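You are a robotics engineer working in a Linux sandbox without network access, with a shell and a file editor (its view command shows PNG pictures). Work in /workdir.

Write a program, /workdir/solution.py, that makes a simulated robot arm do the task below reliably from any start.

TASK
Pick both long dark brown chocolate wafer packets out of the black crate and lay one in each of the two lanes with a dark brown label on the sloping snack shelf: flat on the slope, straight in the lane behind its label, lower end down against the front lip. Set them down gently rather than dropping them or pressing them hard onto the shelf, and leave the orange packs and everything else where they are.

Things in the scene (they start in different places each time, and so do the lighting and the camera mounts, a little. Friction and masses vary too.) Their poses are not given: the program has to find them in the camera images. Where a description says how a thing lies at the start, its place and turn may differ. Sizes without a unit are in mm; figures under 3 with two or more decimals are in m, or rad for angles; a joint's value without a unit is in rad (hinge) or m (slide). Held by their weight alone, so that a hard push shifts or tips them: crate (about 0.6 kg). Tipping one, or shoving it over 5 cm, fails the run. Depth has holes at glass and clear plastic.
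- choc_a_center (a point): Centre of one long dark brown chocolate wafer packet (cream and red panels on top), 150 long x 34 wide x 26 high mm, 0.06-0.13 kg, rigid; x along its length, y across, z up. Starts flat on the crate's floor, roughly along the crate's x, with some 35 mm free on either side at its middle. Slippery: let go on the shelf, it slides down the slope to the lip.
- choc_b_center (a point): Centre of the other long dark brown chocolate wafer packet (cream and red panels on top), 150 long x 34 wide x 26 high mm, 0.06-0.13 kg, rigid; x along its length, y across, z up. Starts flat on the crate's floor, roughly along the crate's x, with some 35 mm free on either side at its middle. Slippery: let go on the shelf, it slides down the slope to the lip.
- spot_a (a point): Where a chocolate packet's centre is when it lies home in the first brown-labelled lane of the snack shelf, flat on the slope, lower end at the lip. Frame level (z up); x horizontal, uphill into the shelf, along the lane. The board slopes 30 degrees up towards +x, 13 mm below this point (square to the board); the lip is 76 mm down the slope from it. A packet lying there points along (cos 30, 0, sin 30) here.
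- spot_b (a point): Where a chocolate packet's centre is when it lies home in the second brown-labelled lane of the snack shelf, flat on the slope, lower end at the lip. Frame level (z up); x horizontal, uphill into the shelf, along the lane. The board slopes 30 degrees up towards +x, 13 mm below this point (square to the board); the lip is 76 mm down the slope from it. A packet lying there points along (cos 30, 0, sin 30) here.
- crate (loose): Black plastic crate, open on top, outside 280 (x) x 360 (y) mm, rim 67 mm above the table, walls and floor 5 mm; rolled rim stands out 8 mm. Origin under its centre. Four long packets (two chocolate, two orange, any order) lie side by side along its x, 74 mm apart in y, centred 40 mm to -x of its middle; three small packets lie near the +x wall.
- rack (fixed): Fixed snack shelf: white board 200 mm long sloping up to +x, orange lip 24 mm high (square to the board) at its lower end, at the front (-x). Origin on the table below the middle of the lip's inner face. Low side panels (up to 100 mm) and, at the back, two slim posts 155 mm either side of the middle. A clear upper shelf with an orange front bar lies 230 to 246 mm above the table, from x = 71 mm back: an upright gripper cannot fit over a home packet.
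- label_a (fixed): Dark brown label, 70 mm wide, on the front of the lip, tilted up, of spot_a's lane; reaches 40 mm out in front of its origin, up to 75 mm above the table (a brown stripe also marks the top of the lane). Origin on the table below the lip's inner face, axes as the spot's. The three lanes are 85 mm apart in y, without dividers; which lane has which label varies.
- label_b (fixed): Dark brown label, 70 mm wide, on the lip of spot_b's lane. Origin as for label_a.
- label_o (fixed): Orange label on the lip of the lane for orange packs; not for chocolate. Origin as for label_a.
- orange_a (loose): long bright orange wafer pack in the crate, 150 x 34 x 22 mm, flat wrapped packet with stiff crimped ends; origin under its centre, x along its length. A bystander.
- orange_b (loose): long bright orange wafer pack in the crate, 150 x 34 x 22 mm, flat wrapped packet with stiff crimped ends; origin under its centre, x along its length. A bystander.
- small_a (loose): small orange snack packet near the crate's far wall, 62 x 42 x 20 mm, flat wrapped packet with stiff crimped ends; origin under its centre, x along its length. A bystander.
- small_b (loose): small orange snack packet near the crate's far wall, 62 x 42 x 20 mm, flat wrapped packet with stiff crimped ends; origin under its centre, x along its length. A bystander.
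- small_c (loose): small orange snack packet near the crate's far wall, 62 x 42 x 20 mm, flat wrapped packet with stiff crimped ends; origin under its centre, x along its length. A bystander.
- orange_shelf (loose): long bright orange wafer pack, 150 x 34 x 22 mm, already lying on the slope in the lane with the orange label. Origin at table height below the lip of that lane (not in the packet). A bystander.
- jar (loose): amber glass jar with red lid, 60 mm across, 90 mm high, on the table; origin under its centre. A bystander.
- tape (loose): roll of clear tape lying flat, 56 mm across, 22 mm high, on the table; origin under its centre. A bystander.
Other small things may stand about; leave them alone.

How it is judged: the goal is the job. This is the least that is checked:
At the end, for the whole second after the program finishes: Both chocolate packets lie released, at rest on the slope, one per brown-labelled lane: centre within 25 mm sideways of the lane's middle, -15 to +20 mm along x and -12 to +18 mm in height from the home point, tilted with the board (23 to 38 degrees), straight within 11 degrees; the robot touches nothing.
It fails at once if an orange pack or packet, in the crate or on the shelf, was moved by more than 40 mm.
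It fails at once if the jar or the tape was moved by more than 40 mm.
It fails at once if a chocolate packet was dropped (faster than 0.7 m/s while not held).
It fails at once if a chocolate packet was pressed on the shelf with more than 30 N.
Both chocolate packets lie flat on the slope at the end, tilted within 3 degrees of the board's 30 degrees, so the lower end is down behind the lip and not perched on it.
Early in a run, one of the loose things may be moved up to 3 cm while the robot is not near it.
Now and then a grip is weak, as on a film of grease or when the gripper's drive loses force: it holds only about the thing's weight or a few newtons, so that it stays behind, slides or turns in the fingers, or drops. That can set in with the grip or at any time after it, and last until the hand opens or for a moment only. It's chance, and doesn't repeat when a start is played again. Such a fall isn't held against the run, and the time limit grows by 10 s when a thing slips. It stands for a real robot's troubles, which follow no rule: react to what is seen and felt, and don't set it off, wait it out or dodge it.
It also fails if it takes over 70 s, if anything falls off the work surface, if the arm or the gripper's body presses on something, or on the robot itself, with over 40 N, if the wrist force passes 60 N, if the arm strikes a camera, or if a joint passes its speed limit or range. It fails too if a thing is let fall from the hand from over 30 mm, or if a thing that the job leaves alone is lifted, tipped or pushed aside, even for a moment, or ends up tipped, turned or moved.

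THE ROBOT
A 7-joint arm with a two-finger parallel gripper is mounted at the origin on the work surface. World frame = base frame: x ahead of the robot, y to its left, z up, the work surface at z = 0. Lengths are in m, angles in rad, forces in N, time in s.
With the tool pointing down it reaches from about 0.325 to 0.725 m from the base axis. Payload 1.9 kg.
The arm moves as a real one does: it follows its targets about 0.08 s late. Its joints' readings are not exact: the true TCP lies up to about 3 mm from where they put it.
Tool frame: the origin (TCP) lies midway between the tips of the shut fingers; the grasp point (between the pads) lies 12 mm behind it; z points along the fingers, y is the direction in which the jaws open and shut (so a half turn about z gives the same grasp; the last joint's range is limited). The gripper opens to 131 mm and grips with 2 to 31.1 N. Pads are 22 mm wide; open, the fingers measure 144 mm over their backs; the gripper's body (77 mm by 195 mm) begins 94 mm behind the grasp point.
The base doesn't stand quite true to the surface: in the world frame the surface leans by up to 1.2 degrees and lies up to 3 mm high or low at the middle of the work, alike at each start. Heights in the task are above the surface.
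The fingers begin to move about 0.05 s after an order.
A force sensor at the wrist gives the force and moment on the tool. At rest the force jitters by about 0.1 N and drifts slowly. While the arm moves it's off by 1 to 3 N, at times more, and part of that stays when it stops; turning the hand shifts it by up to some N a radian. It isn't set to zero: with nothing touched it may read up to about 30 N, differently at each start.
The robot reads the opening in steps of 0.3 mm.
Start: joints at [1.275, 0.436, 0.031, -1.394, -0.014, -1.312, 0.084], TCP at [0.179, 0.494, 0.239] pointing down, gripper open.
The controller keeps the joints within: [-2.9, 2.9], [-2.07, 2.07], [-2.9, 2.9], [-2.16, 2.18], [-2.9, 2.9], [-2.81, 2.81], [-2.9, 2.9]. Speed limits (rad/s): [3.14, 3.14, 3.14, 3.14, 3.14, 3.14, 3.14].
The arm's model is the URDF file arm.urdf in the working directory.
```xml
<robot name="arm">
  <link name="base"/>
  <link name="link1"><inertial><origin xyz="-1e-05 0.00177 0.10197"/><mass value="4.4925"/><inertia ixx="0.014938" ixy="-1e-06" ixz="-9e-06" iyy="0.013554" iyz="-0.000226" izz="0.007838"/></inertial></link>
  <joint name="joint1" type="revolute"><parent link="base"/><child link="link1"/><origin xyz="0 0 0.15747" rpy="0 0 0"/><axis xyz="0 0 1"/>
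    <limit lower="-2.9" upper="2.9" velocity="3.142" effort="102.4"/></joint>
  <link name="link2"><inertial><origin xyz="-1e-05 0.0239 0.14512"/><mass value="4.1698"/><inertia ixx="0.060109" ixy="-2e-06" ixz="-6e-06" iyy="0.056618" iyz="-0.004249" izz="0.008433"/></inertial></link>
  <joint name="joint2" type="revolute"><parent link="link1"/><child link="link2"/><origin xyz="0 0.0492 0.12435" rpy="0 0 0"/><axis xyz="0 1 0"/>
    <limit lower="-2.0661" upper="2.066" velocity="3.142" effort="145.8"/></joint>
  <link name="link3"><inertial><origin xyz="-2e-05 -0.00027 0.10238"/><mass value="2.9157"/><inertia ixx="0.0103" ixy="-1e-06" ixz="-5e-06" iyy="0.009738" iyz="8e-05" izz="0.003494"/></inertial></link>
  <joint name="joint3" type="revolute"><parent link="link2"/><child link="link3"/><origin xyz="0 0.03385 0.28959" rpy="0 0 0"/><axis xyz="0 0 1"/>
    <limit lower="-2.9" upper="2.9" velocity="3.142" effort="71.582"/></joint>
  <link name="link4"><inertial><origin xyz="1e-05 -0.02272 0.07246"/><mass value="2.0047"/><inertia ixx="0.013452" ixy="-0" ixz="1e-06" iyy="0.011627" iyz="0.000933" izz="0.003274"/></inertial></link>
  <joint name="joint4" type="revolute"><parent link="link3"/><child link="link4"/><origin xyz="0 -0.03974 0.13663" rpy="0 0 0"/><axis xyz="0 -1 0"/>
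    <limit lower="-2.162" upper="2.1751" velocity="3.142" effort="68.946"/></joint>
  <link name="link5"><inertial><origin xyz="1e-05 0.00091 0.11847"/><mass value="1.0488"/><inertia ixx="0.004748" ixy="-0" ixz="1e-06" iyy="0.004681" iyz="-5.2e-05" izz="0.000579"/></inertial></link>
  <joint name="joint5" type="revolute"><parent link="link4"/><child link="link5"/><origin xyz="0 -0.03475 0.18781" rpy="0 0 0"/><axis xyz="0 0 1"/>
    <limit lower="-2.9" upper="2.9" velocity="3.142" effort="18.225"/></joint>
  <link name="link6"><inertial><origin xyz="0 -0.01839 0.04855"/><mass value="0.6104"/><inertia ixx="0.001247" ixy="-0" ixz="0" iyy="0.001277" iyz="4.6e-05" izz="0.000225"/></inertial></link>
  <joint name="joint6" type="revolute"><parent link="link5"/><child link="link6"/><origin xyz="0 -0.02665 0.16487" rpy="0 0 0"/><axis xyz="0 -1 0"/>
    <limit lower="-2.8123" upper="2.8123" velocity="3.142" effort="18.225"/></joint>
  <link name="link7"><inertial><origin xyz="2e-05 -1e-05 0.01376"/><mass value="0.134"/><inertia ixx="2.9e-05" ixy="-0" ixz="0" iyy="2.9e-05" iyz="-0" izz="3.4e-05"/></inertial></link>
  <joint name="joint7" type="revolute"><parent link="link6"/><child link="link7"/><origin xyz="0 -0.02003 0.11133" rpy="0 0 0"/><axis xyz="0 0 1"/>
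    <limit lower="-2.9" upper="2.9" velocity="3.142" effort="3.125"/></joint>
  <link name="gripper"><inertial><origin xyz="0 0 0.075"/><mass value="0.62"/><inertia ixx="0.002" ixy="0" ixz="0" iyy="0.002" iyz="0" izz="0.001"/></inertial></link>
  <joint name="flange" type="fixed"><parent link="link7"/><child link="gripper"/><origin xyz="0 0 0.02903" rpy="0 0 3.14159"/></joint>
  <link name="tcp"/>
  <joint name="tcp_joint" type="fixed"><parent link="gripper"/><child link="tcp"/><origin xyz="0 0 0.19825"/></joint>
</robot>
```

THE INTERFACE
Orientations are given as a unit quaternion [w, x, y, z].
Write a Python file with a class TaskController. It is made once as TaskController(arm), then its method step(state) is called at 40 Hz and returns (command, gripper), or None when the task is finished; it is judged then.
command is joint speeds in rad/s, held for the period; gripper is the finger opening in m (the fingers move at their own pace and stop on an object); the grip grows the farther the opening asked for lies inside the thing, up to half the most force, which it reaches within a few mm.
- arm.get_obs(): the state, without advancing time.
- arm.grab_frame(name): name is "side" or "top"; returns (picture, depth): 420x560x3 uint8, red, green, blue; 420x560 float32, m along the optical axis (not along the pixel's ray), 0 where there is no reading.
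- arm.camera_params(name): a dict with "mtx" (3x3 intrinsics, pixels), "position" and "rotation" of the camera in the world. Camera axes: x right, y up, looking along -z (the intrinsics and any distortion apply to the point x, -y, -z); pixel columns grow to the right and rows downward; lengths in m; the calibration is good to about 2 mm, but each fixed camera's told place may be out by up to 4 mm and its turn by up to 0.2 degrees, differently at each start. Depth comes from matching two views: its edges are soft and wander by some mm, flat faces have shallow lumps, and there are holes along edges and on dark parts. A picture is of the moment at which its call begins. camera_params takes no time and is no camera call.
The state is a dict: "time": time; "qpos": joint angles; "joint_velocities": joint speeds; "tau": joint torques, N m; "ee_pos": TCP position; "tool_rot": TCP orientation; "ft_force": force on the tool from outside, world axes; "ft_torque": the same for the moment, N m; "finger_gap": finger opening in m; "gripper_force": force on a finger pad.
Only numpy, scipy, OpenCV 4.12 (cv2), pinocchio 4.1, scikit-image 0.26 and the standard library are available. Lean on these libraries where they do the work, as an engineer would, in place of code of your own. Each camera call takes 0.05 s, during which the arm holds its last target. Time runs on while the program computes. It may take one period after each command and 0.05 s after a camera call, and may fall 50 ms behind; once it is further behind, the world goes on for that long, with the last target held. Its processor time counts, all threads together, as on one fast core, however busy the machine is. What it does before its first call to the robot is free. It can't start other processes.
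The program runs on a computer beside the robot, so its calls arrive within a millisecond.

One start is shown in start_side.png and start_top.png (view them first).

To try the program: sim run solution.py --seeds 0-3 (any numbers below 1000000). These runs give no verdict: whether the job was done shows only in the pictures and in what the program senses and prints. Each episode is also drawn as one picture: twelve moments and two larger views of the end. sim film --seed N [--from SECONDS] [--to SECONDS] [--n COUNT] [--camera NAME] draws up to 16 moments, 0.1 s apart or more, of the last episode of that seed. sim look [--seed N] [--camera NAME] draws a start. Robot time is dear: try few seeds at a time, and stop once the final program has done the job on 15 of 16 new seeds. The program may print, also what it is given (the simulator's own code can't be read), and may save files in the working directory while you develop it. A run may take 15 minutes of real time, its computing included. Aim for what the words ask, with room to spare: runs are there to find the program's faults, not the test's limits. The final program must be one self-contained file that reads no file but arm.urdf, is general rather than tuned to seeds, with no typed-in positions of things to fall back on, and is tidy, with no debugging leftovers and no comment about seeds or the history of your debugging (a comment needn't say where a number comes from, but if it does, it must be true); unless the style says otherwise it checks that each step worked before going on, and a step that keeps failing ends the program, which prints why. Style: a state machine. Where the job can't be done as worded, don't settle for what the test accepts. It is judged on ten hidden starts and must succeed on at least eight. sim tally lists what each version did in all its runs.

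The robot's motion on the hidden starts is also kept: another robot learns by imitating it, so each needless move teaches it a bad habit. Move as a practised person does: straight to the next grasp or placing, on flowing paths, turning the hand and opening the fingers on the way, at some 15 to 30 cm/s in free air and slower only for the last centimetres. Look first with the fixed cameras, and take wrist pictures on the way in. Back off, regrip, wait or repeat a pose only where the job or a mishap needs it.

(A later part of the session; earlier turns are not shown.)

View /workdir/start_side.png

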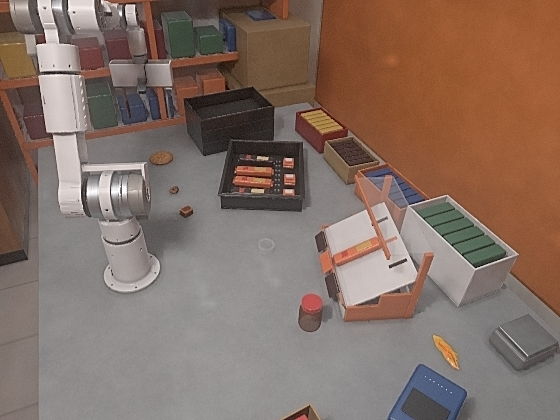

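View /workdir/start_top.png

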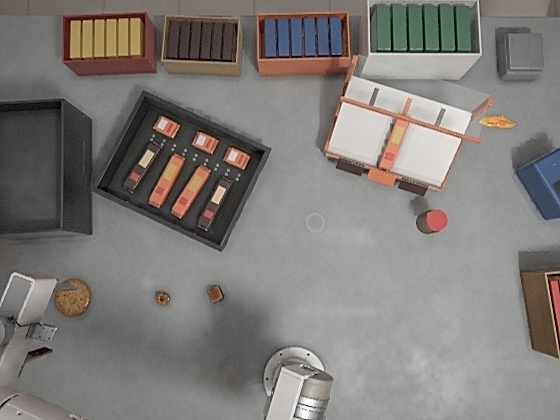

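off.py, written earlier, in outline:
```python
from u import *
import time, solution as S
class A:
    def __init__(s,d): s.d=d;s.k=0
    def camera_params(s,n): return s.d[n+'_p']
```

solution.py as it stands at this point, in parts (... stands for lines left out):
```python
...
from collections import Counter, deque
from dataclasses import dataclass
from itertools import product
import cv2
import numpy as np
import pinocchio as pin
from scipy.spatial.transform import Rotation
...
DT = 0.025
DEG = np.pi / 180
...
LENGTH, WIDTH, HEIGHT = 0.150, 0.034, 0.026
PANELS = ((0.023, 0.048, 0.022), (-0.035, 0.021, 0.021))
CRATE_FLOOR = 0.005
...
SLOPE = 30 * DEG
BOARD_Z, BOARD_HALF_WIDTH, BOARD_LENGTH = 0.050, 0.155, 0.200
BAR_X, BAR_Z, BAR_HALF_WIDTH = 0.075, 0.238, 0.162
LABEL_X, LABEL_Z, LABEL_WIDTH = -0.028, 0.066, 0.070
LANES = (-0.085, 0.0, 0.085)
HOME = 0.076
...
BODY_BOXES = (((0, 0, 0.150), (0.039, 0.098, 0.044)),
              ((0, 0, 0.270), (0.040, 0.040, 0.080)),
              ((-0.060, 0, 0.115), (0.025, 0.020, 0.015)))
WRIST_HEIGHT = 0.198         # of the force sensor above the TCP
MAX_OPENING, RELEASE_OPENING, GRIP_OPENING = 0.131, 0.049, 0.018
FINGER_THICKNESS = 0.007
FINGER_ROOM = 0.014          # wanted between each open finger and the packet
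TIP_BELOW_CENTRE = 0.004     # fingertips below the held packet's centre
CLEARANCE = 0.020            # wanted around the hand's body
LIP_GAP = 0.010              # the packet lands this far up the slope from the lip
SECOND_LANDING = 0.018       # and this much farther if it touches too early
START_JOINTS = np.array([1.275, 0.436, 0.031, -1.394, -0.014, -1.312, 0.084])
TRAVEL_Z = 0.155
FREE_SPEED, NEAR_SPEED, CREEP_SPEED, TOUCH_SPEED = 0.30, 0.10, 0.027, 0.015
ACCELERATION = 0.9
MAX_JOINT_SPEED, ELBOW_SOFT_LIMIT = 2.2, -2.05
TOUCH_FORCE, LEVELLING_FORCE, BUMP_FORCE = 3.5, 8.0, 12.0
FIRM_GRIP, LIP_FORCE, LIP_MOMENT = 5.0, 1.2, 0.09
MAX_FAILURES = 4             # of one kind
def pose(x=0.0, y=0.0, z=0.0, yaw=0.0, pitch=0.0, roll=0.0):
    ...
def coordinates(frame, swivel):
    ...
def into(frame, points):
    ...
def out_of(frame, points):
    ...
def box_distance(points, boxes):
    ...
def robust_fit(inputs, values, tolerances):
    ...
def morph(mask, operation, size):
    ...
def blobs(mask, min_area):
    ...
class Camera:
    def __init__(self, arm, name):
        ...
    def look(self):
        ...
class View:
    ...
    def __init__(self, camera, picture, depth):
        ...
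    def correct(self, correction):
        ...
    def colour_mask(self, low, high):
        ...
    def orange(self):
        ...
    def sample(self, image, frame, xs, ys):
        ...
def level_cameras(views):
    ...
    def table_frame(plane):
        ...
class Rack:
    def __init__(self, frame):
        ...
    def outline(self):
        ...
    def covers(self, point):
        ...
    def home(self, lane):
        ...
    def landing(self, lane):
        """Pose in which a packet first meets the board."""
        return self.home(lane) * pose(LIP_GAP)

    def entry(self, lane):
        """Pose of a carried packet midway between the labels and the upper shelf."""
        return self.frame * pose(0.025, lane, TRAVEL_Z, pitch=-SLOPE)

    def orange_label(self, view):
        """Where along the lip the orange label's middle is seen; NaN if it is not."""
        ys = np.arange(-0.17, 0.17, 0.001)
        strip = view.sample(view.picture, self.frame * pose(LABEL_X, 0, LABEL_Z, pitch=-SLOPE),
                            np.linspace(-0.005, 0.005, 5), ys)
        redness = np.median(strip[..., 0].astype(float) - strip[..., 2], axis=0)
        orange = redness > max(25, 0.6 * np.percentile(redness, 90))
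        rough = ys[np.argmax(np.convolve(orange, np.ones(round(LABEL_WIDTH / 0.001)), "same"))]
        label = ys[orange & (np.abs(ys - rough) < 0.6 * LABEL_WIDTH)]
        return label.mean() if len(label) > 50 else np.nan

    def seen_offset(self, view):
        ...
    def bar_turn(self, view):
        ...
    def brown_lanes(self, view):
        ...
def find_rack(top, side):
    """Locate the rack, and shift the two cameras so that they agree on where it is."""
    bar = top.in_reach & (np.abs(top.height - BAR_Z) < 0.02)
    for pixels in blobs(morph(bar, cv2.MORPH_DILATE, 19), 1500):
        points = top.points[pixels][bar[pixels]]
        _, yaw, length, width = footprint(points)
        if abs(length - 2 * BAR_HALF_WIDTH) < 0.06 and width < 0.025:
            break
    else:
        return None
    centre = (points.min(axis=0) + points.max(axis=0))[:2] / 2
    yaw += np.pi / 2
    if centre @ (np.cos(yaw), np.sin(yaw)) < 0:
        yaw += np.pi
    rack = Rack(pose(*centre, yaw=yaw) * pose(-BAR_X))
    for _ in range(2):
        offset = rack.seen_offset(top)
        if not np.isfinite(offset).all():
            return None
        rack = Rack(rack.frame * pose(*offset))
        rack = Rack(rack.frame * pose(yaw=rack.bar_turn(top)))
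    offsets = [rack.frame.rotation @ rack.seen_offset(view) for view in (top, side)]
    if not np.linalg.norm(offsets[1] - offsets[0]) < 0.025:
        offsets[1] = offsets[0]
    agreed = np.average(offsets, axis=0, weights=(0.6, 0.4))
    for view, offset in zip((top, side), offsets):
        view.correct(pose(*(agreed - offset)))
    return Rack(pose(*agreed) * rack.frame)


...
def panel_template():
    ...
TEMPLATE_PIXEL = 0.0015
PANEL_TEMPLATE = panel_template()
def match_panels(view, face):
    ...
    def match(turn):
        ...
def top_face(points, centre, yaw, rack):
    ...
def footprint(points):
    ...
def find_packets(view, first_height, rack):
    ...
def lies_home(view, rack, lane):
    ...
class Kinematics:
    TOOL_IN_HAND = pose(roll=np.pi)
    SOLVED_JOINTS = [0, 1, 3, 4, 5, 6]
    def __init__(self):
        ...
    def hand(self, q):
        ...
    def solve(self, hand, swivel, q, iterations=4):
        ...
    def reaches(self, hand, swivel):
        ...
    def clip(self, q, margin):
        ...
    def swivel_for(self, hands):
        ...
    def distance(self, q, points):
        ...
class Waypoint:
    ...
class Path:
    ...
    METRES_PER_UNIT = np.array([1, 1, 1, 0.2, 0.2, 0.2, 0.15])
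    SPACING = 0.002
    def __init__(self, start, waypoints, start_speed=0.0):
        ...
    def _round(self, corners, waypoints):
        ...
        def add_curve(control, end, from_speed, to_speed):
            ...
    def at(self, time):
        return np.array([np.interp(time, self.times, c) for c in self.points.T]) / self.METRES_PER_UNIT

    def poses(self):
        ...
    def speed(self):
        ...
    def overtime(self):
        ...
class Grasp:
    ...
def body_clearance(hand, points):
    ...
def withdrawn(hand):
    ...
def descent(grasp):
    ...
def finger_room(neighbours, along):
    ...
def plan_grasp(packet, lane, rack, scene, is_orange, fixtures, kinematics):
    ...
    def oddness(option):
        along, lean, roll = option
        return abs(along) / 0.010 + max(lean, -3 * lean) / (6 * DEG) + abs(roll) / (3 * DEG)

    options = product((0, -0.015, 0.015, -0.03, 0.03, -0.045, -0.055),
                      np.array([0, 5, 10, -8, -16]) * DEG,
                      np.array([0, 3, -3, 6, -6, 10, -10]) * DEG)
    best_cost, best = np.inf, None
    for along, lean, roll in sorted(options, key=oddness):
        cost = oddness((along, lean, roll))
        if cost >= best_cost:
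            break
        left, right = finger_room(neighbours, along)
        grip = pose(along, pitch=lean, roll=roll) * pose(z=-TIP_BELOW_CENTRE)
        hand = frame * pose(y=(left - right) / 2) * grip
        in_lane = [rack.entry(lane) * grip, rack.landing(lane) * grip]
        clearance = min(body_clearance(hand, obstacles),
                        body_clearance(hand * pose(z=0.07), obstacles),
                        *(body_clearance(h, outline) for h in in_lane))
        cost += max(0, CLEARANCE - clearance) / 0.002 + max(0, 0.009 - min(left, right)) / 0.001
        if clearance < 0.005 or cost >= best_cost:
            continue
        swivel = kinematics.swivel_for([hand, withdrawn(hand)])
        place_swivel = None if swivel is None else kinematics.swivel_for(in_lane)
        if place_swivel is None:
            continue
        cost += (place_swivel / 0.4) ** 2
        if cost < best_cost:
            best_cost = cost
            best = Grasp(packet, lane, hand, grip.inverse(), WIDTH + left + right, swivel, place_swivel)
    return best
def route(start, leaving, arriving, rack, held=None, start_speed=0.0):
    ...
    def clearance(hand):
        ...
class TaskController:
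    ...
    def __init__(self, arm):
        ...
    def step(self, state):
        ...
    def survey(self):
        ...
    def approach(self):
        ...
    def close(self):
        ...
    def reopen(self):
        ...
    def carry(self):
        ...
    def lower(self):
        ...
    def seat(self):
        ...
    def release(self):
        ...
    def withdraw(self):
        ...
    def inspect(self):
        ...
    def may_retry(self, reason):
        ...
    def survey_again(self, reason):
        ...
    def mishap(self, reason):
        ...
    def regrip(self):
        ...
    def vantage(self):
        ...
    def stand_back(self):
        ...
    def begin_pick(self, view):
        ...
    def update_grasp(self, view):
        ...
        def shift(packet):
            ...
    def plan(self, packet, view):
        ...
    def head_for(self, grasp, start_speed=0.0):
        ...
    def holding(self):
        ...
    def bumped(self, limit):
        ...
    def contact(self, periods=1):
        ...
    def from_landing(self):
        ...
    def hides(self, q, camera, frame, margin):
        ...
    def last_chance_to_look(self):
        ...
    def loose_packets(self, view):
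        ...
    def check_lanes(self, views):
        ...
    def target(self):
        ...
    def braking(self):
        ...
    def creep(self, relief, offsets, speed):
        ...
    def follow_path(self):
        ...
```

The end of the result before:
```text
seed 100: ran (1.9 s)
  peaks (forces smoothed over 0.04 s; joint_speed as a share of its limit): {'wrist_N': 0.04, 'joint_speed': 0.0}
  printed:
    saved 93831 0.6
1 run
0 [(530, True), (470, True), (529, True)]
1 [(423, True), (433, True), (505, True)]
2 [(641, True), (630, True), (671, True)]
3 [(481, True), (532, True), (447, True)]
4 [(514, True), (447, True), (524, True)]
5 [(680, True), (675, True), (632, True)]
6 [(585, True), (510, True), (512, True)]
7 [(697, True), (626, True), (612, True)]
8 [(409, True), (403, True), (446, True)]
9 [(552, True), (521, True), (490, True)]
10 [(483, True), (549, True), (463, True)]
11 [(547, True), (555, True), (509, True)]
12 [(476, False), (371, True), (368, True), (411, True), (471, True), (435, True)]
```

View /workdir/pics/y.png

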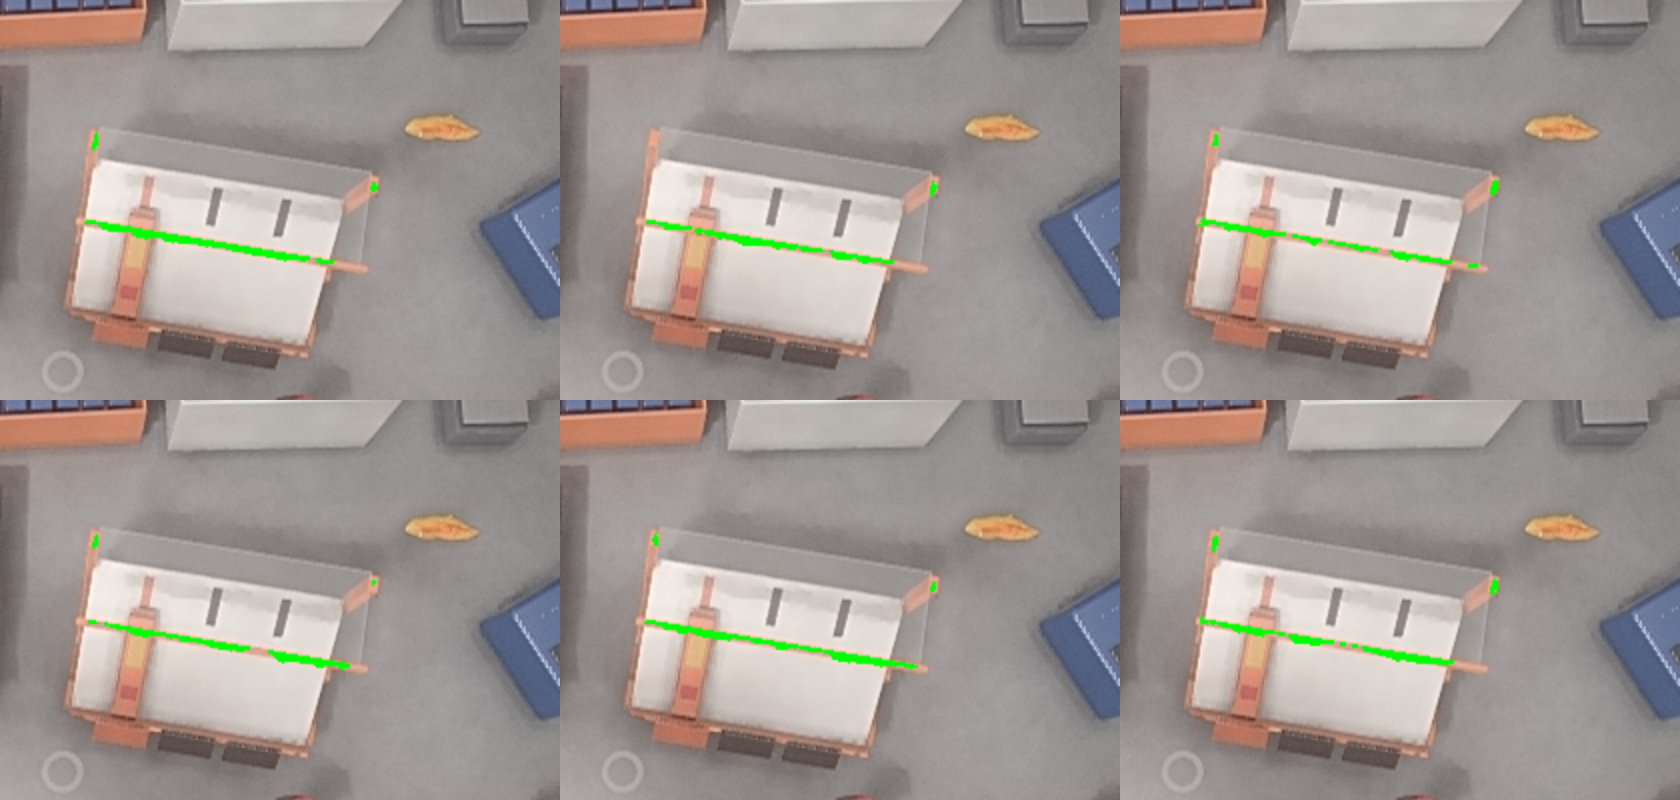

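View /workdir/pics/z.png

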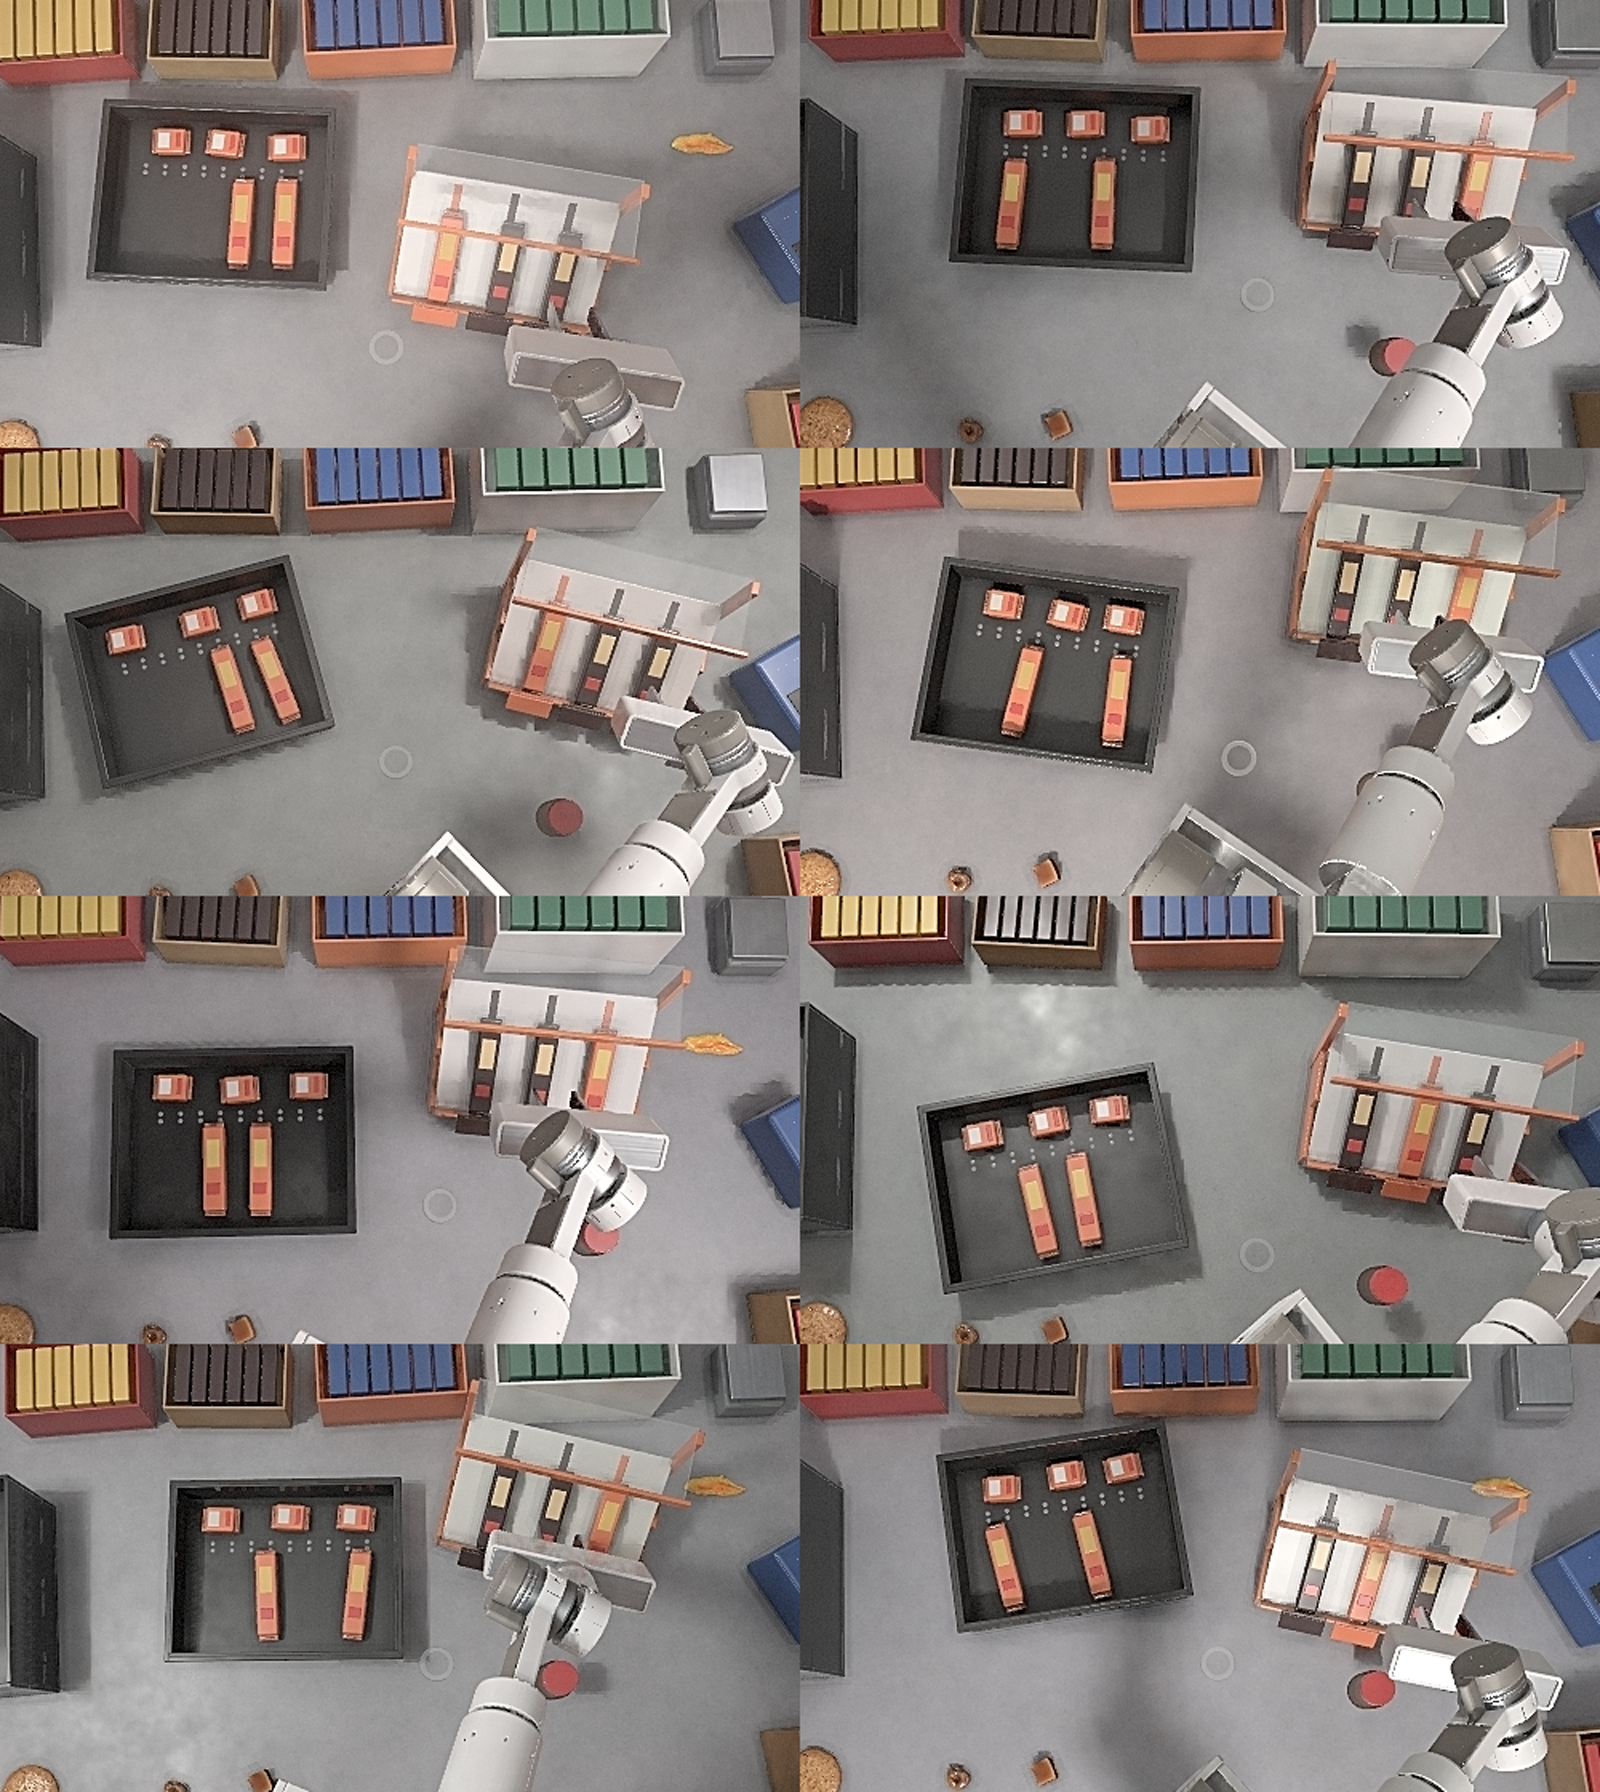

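```bash
cd /workdir; python - <<'E'
s=open('solution.py').read()
def R(a,b):
    global s
    assert s.count(a)==1,a
    s=s.replace(a,b)
R('''        points = top.points[pixels][bar[pixels]]
        _, yaw, length, width = footprint(points)
        if abs(length - 2 * BAR_HALF_WIDTH) < 0.06 and width < 0.025:''','''        centre, yaw, length, width = footprint(top.points[pixels][bar[pixels]])
        if length > 0.12 and width < 0.025:''')
R("    centre = (points.min(axis=0) + points.max(axis=0))[:2] / 2\n","")
R("19), 1500","19), 1200")
R("pose(-BAR_X))\n","pose(-BAR_X))\n    rack = Rack(rack.frame * pose(y=rack.board_middle(top)))\n")
R("    def orange_label(self",'''    def board_middle(self, view):
        """Roughly where along the lip the board's middle is seen."""
        points = into(self.board, view.points[view.in_reach & (view.height > BOARD_Z)])
        flush = box_distance(points, [((0.07, 0, 0), (0.035, 0.30, 0.008))]) == 0
        across, ys = np.sort(points[flush, 1]), np.arange(-0.12, 0.12, 0.002)
        covered = (np.searchsorted(across, ys + BOARD_HALF_WIDTH)
                   - np.searchsorted(across, ys - BOARD_HALF_WIDTH))
        return ys[covered >= 0.9 * covered.max()].mean()

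    def orange_label(self''')
R("        return np.array([np.interp(time, self.times, c) for c in self.points.T]) / self.METRES_PER_UNIT","        point = np.array([np.interp(time, self.times, column) for column in self.points.T])\n        return point / self.METRES_PER_UNIT")
R("WIDTH + left + right, swivel, place_swivel)","WIDTH + left + right,\n                         swivel, place_swivel)")
open('solution.py','w').write(s)
E
python - <<'E'
from off import *
bm=S.Rack.board_middle;M={}
def f(s,v): y=bm(s,v);M['p']=(s.frame*S.pose(y=y)).translation;return y
S.Rack.board_middle=f
for i in range(13):
  d=load(i);a=A(d);o=[]
  for a.k in range(len(d['top'])):
    top,side=S.Camera(a,'top').look(),S.Camera(a,'side').look();S.level_cameras([top,side]);r=S.find_rack(top,side)
    o.append([*(S.coordinates(r.frame,0)[[0,1,3]]*1e3),S.into(r.frame,M['p'])[1]*1e3,sum(r.brown_lanes(top))*1e3,len(S.find_packets(top,top.height,r))])
  print(i,np.mean(o,0).round(),np.ptp(o,axis=0).round())
E
sim run solution.py --seeds 200-207 | grep -v drawn
```

```text
0 [ 530. -177.  -86.    1.   85.    2.] [1. 0. 2. 3. 0. 0.]
1 [ 517. -114. -188.    5.    0.    2.] [1. 0. 3. 1. 0. 0.]
2 [ 565. -234. -168.    1.  -85.    2.] [2. 0. 2. 2. 0. 0.]
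3 [ 390. -252. -128.   -1.    0.    2.] [1. 1. 1. 2. 0. 0.]
4 [ 394. -226. -153.    0.   85.    2.] [1. 0. 3. 1. 0. 0.]
5 [ 523. -139. -258.    1.   85.    2.] [0. 0. 1. 3. 0. 0.]
6 [ 492. -221. -261.   -1.  -85.    2.] [1. 0. 2. 1. 0. 0.]
7 [ 538. -250. -346.   -1.    0.    2.] [1. 0. 1. 1. 0. 0.]
8 [ 417. -330. -136.    3.  -85.    2.] [1. 0. 3. 1. 0. 0.]
9 [ 451. -329.  -63.   -2.   85.    2.] [1. 0. 3. 3. 0. 0.]
10 [ 460. -311. -278.   -1.    0.    2.] [1. 1. 0. 3. 0. 0.]
11 [ 479. -339. -290.   -1.   85.    2.] [0. 0. 2. 2. 0. 0.]
12 [ 404. -191. -191.    3.  -85.    2.] [2. 1. 1. 3. 0. 0.]
seed 200: ran (18.22 s)
  peaks (forces smoothed over 0.04 s; joint_speed as a share of its limit): {'wrist_N': 6.41, 'joint_speed': 0.33}
  printed:
    Done: both chocolate packets lie in their lanes.
seed 201: ran (15.85 s)
  peaks (forces smoothed over 0.04 s; joint_speed as a share of its limit): {'wrist_N': 7.18, 'joint_speed': 0.42}
  printed:
    Done: both chocolate packets lie in their lanes.
seed 202: ran (15.8 s)
  peaks (forces smoothed over 0.04 s; joint_speed as a share of its limit): {'wrist_N': 6.39, 'joint_speed': 0.54}
  printed:
    Done: both chocolate packets lie in their lanes.
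seed 203: ran (15.1 s)
  peaks (forces smoothed over 0.04 s; joint_speed as a share of its limit): {'wrist_N': 8.43, 'joint_speed': 0.47}
  printed:
    Done: both chocolate packets lie in their lanes.
seed 204: ran (15.8 s)
  peaks (forces smoothed over 0.04 s; joint_speed as a share of its limit): {'wrist_N': 7.55, 'joint_speed': 0.4}
  printed:
    Done: both chocolate packets lie in their lanes.
seed 205: ran (16.45 s)
  peaks (forces smoothed over 0.04 s; joint_speed as a share of its limit): {'wrist_N': 7.27, 'joint_speed': 0.47}
  printed:
    Retrying: the packet stayed behind.
    Done: both chocolate packets lie in their lanes.
seed 206: ran (15.82 s)
  peaks (forces smoothed over 0.04 s; joint_speed as a share of its limit): {'wrist_N': 6.64, 'joint_speed': 0.7}
  printed:
    Done: both chocolate packets lie in their lanes.
seed 207: ran (16.37 s)
  peaks (forces smoothed over 0.04 s; joint_speed as a share of its limit): {'wrist_N': 8.21, 'joint_speed': 0.28}
  printed:
    Done: both chocolate packets lie in their lanes.
8 run
```

```bash
cd /workdir; sim run solution.py --seeds 208-215 | grep -v drawn; python - <<'E'
import cv2,glob,numpy as np
for n,a in(('y',200),('z',208)):
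  E=[]
  for k in range(a,a+8):
    im=cv2.imread(glob.glob(f'pics/film_*_{k}.png')[0]);E.append(np.hstack([im[725:1005,70:550],im[790:1070,850:1090]]))
  cv2.imwrite(f'pics/{n}.png',cv2.resize(np.vstack([np.hstack(E[i:i+2]) for i in range(0,8,2)]),None,fx=1.35,fy=1.35,interpolation=cv2.INTER_CUBIC))
E
```

View /workdir/pics/y.png

View /workdir/pics/z.png

```text
seed 208: ran (16.85 s)
  peaks (forces smoothed over 0.04 s; joint_speed as a share of its limit): {'wrist_N': 4.81, 'joint_speed': 0.26}
  printed:
    Done: both chocolate packets lie in their lanes.
seed 209: ran (17.7 s)
  peaks (forces smoothed over 0.04 s; joint_speed as a share of its limit): {'wrist_N': 5.58, 'joint_speed': 0.41}
  printed:
    Done: both chocolate packets lie in their lanes.
seed 210: ran (16.8 s)
  peaks (forces smoothed over 0.04 s; joint_speed as a share of its limit): {'wrist_N': 8.27, 'joint_speed': 0.41}
  printed:
    Done: both chocolate packets lie in their lanes.
seed 211: ran (17.87 s)
  peaks (forces smoothed over 0.04 s; joint_speed as a share of its limit): {'wrist_N': 5.52, 'joint_speed': 0.28}
  printed:
    Done: both chocolate packets lie in their lanes.
seed 212: ran (16.87 s, 0.05 s of it while the program computed)
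  peaks (forces smoothed over 0.04 s; joint_speed as a share of its limit): {'wrist_N': 7.73, 'joint_speed': 0.63}
  printed:
    Done: both chocolate packets lie in their lanes.
seed 213: ran (16.72 s)
  peaks (forces smoothed over 0.04 s; joint_speed as a share of its limit): {'wrist_N': 11.69, 'joint_speed': 0.65}
  printed:
    Done: both chocolate packets lie in their lanes.
seed 214: ran (17.25 s)
  peaks (forces smoothed over 0.04 s; joint_speed as a share of its limit): {'wrist_N': 7.23, 'joint_speed': 0.35}
  printed:
    Done: both chocolate packets lie in their lanes.
seed 215: ran (16.15 s)
  peaks (forces smoothed over 0.04 s; joint_speed as a share of its limit): {'wrist_N': 7.92, 'joint_speed': 0.51}
  printed:
    Done: both chocolate packets lie in their lanes.
8 run
```

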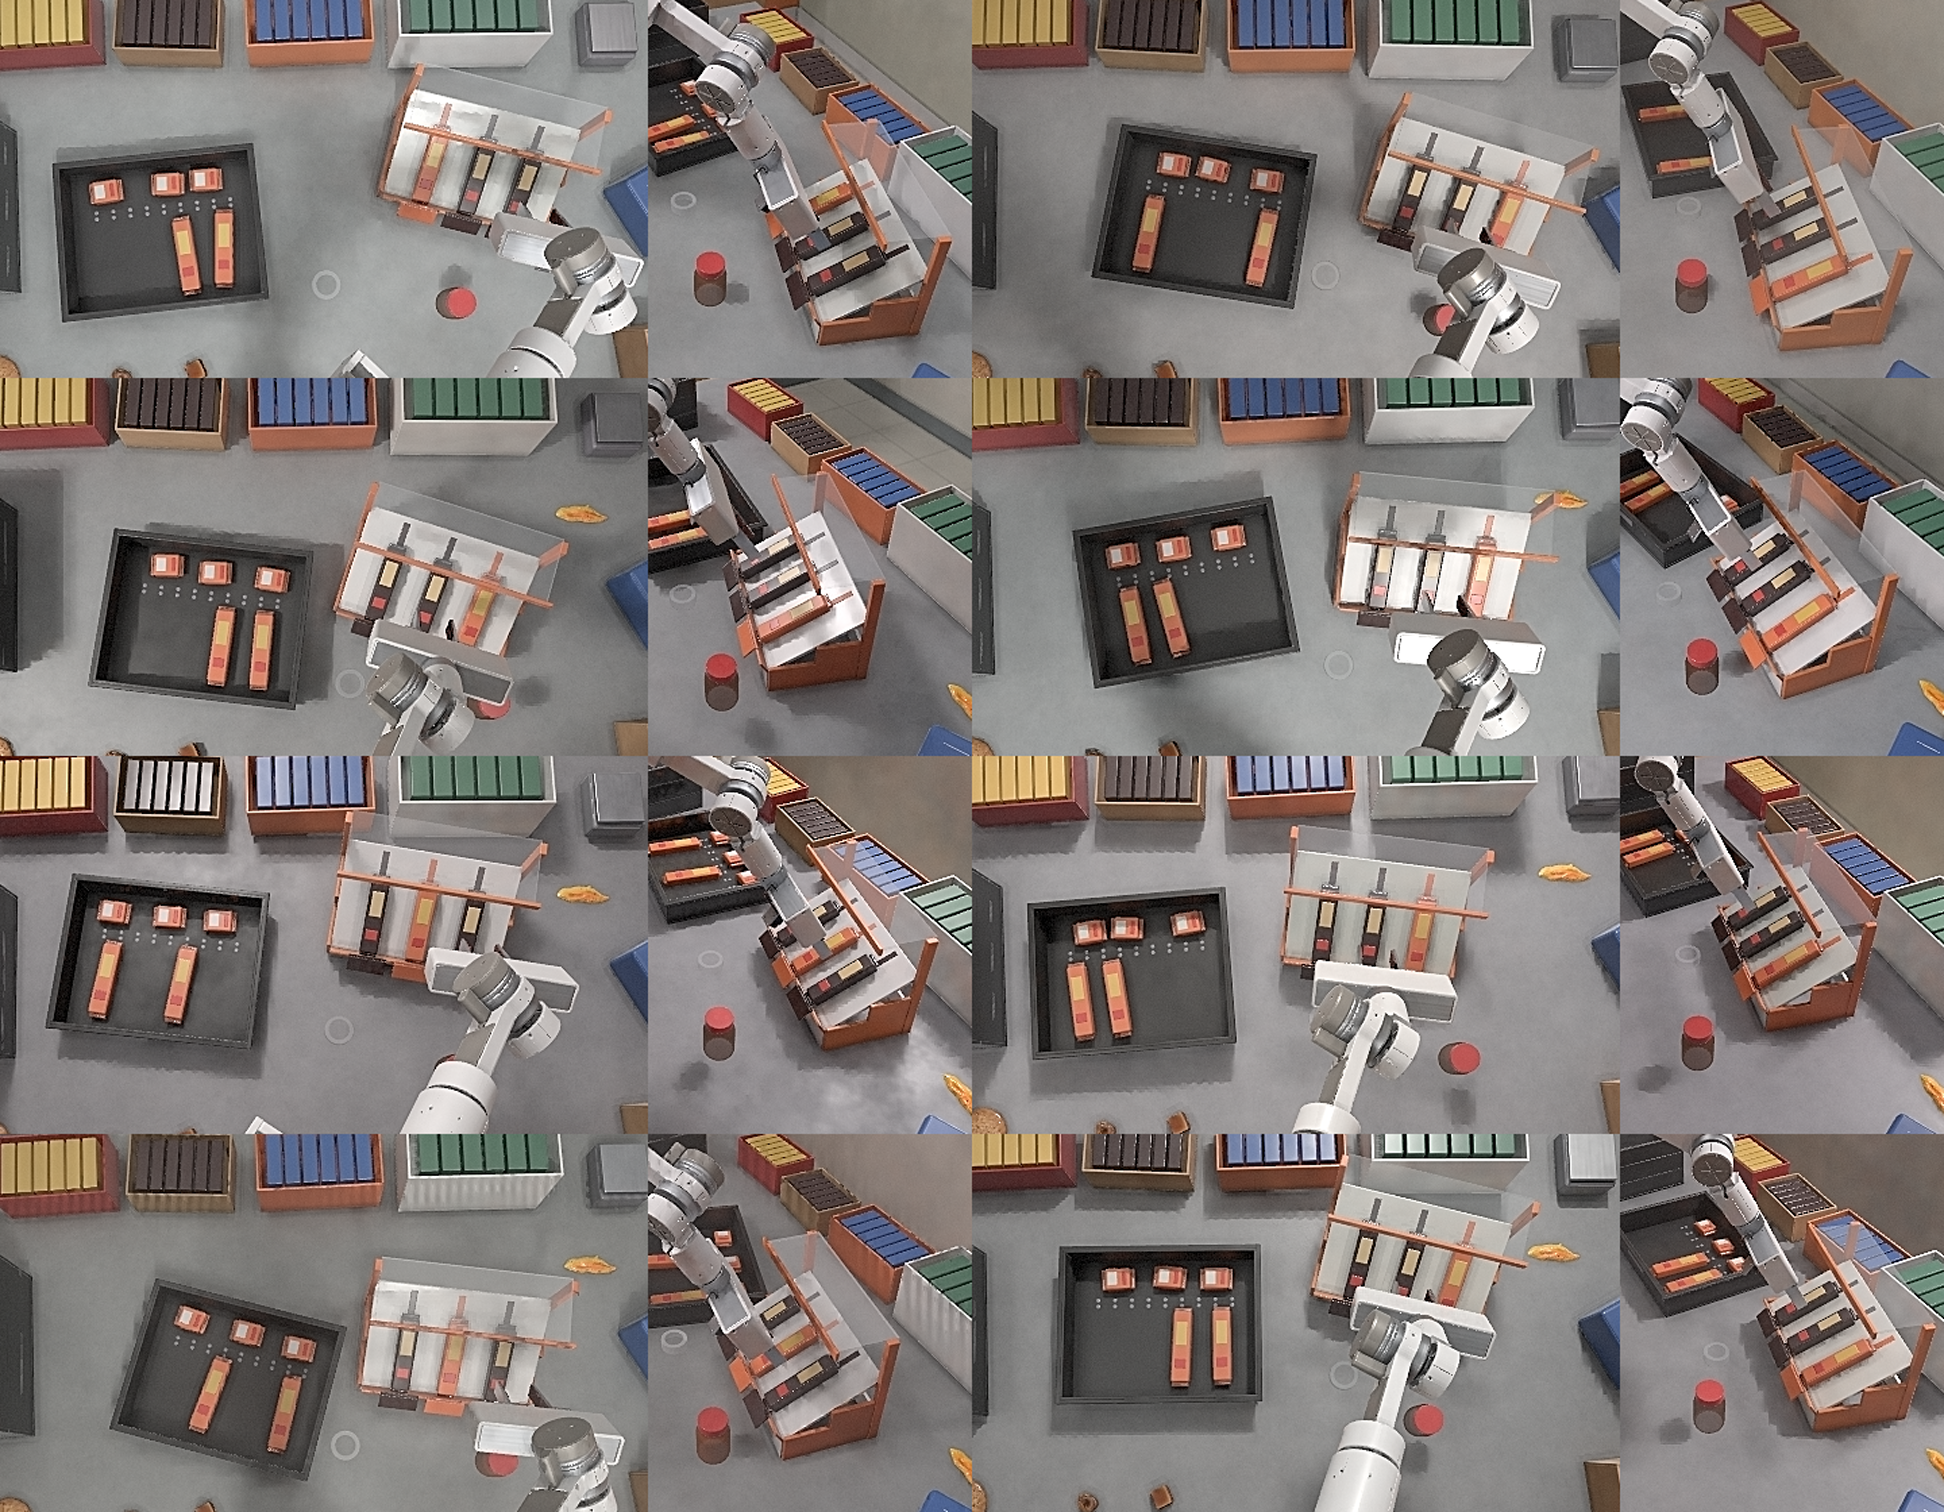

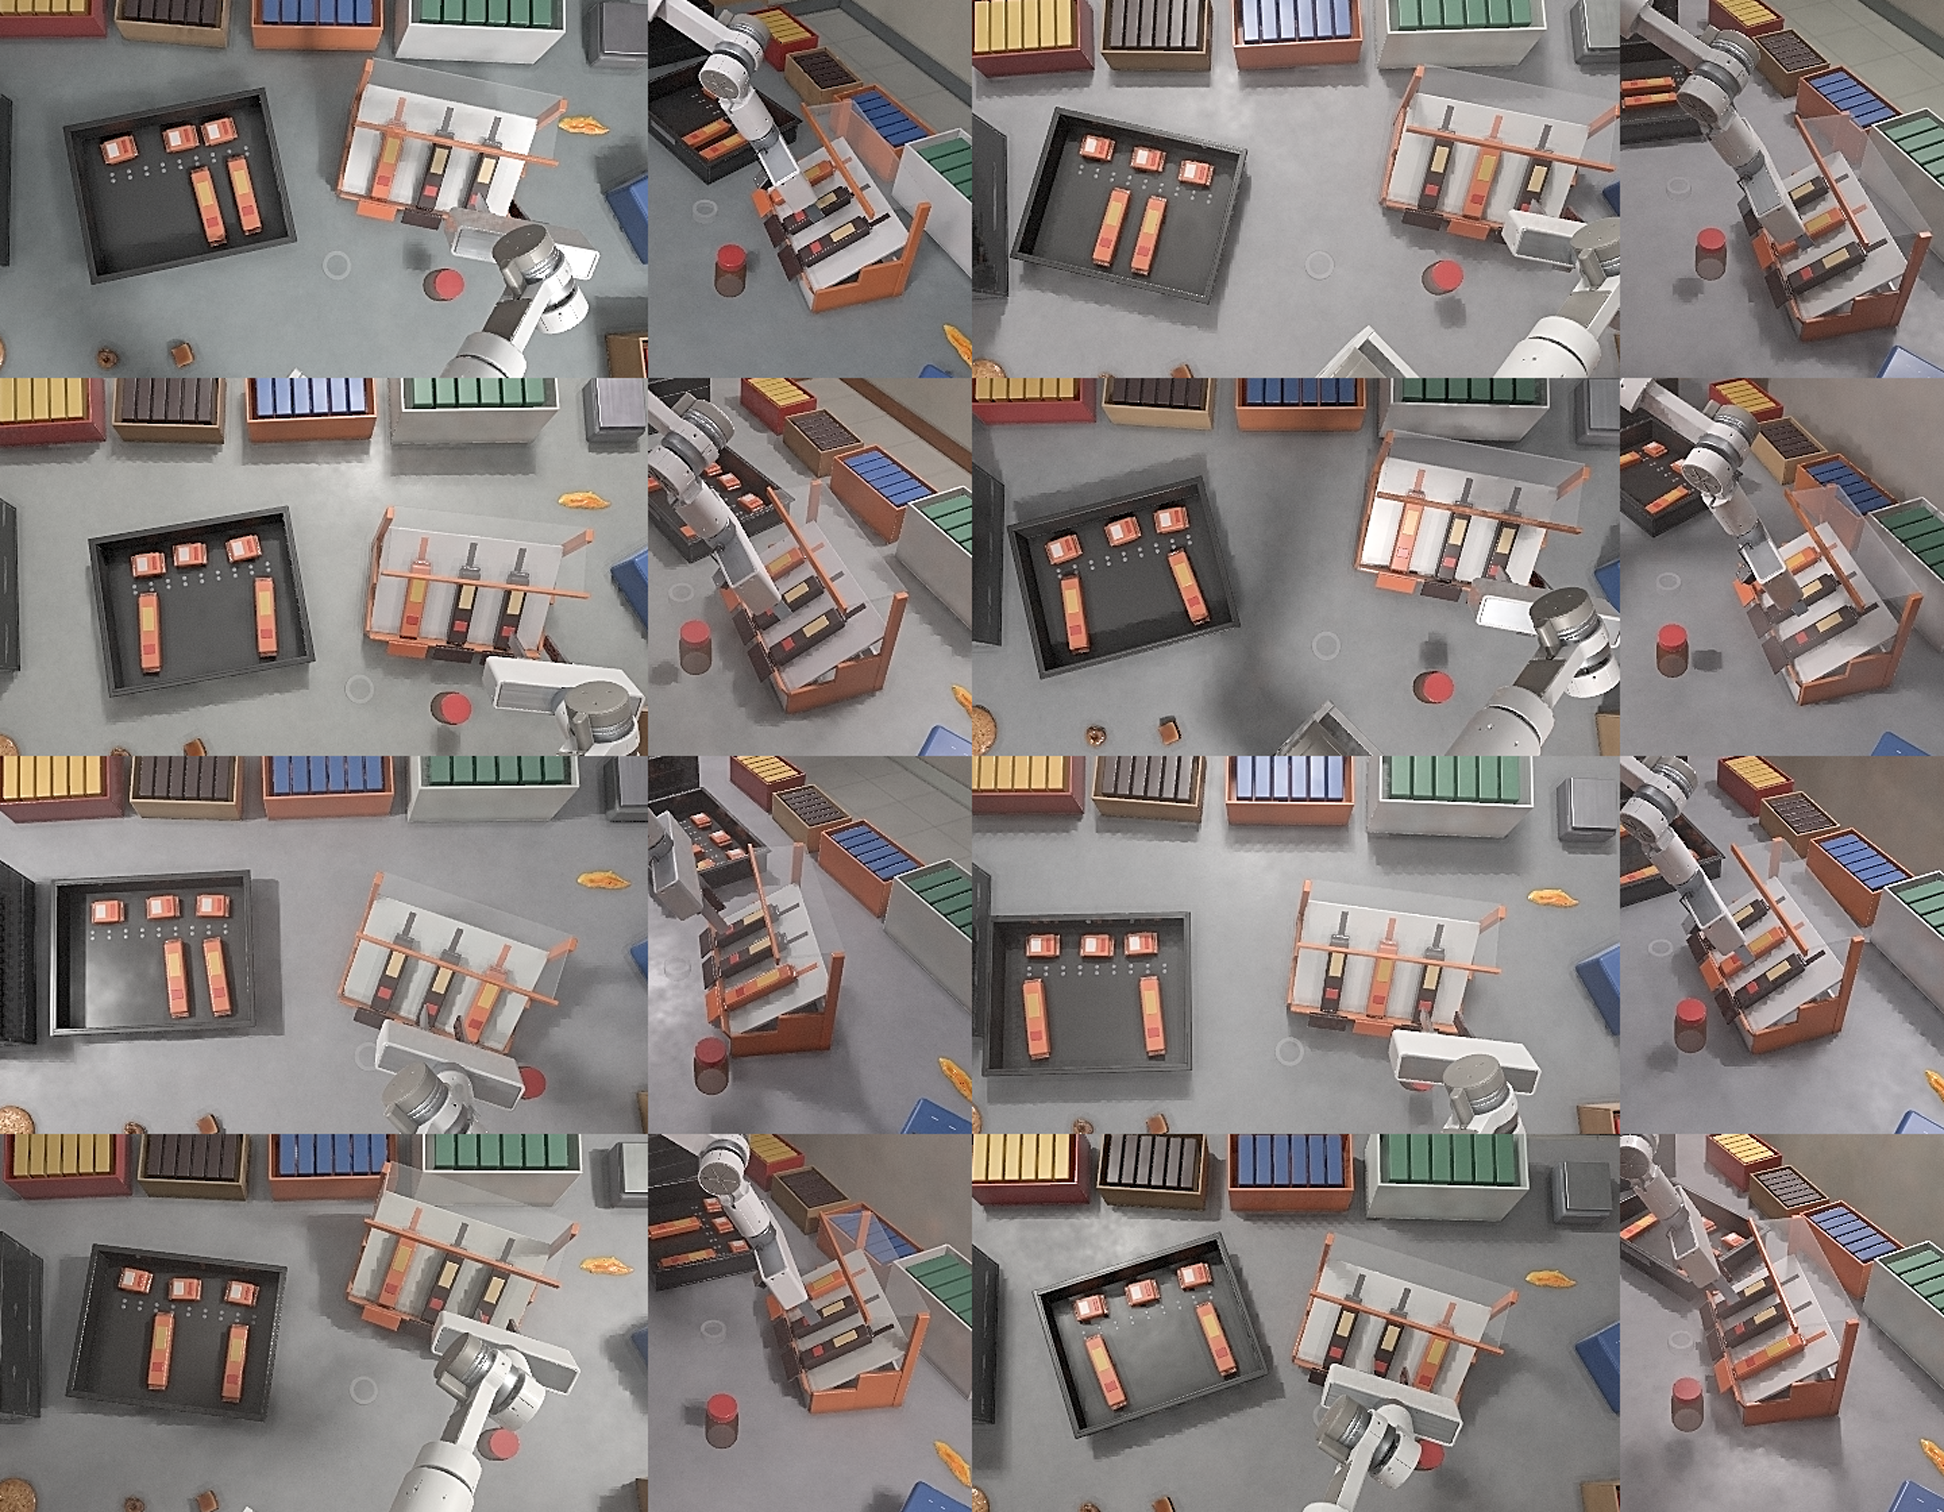

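```bash
cd /workdir; sim tally | tail -30; mkdir -p dev; mv cap.py dev.py k.py lg.py mc.py off.py rp.py u.py v.py *.txt data dev/; rm -rf __pycache__; grep -niE "seed|dbg|debug|pickle|open\(" solution.py; ls
```

```text
version 1, cap.py: 12 runs, on seeds 0-11; peak wrist force 0 N, highest fall 0 mm, largest shift of a thing to be left alone 0 mm
version 2, dev.py: 2 runs, on seeds 3-4; peak wrist force 8 N, highest fall 1 mm, largest shift of a thing to be left alone 0 mm
version 3, dev.py: 8 runs, on seeds 5-12; peak wrist force 10 N, highest fall 0 mm, largest shift of a thing to be left alone 0 mm
version 4, dev.py: 4 runs, on seeds 0-2,10; peak wrist force 11 N, highest fall 89 mm, largest shift of a thing to be left alone 0 mm
version 5, dev.py: 5 runs, on seeds 5-9; peak wrist force 14 N, highest fall 82 mm, largest shift of a thing to be left alone 24 mm
version 6, dev.py: 3 runs, on seeds 0-1,5; peak wrist force 11 N, highest fall 1 mm, largest shift of a thing to be left alone 0 mm
version 7, solution.py: 8 runs, on seeds 100-107; peak wrist force 11 N, highest fall 0 mm, largest shift of a thing to be left alone 0 mm
version 8, cap.py: 1 runs, on seeds 100; peak wrist force 0 N, highest fall 0 mm, largest shift of a thing to be left alone 0 mm
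version 9, solution.py as it stands: 16 runs, on seeds 200-215; peak wrist force 12 N, highest fall 0 mm, largest shift of a thing to be left alone 0 mm
728:    def reopen(self):
arm.urdf
dev
pics
solution.py
start_side.png
start_top.png
```

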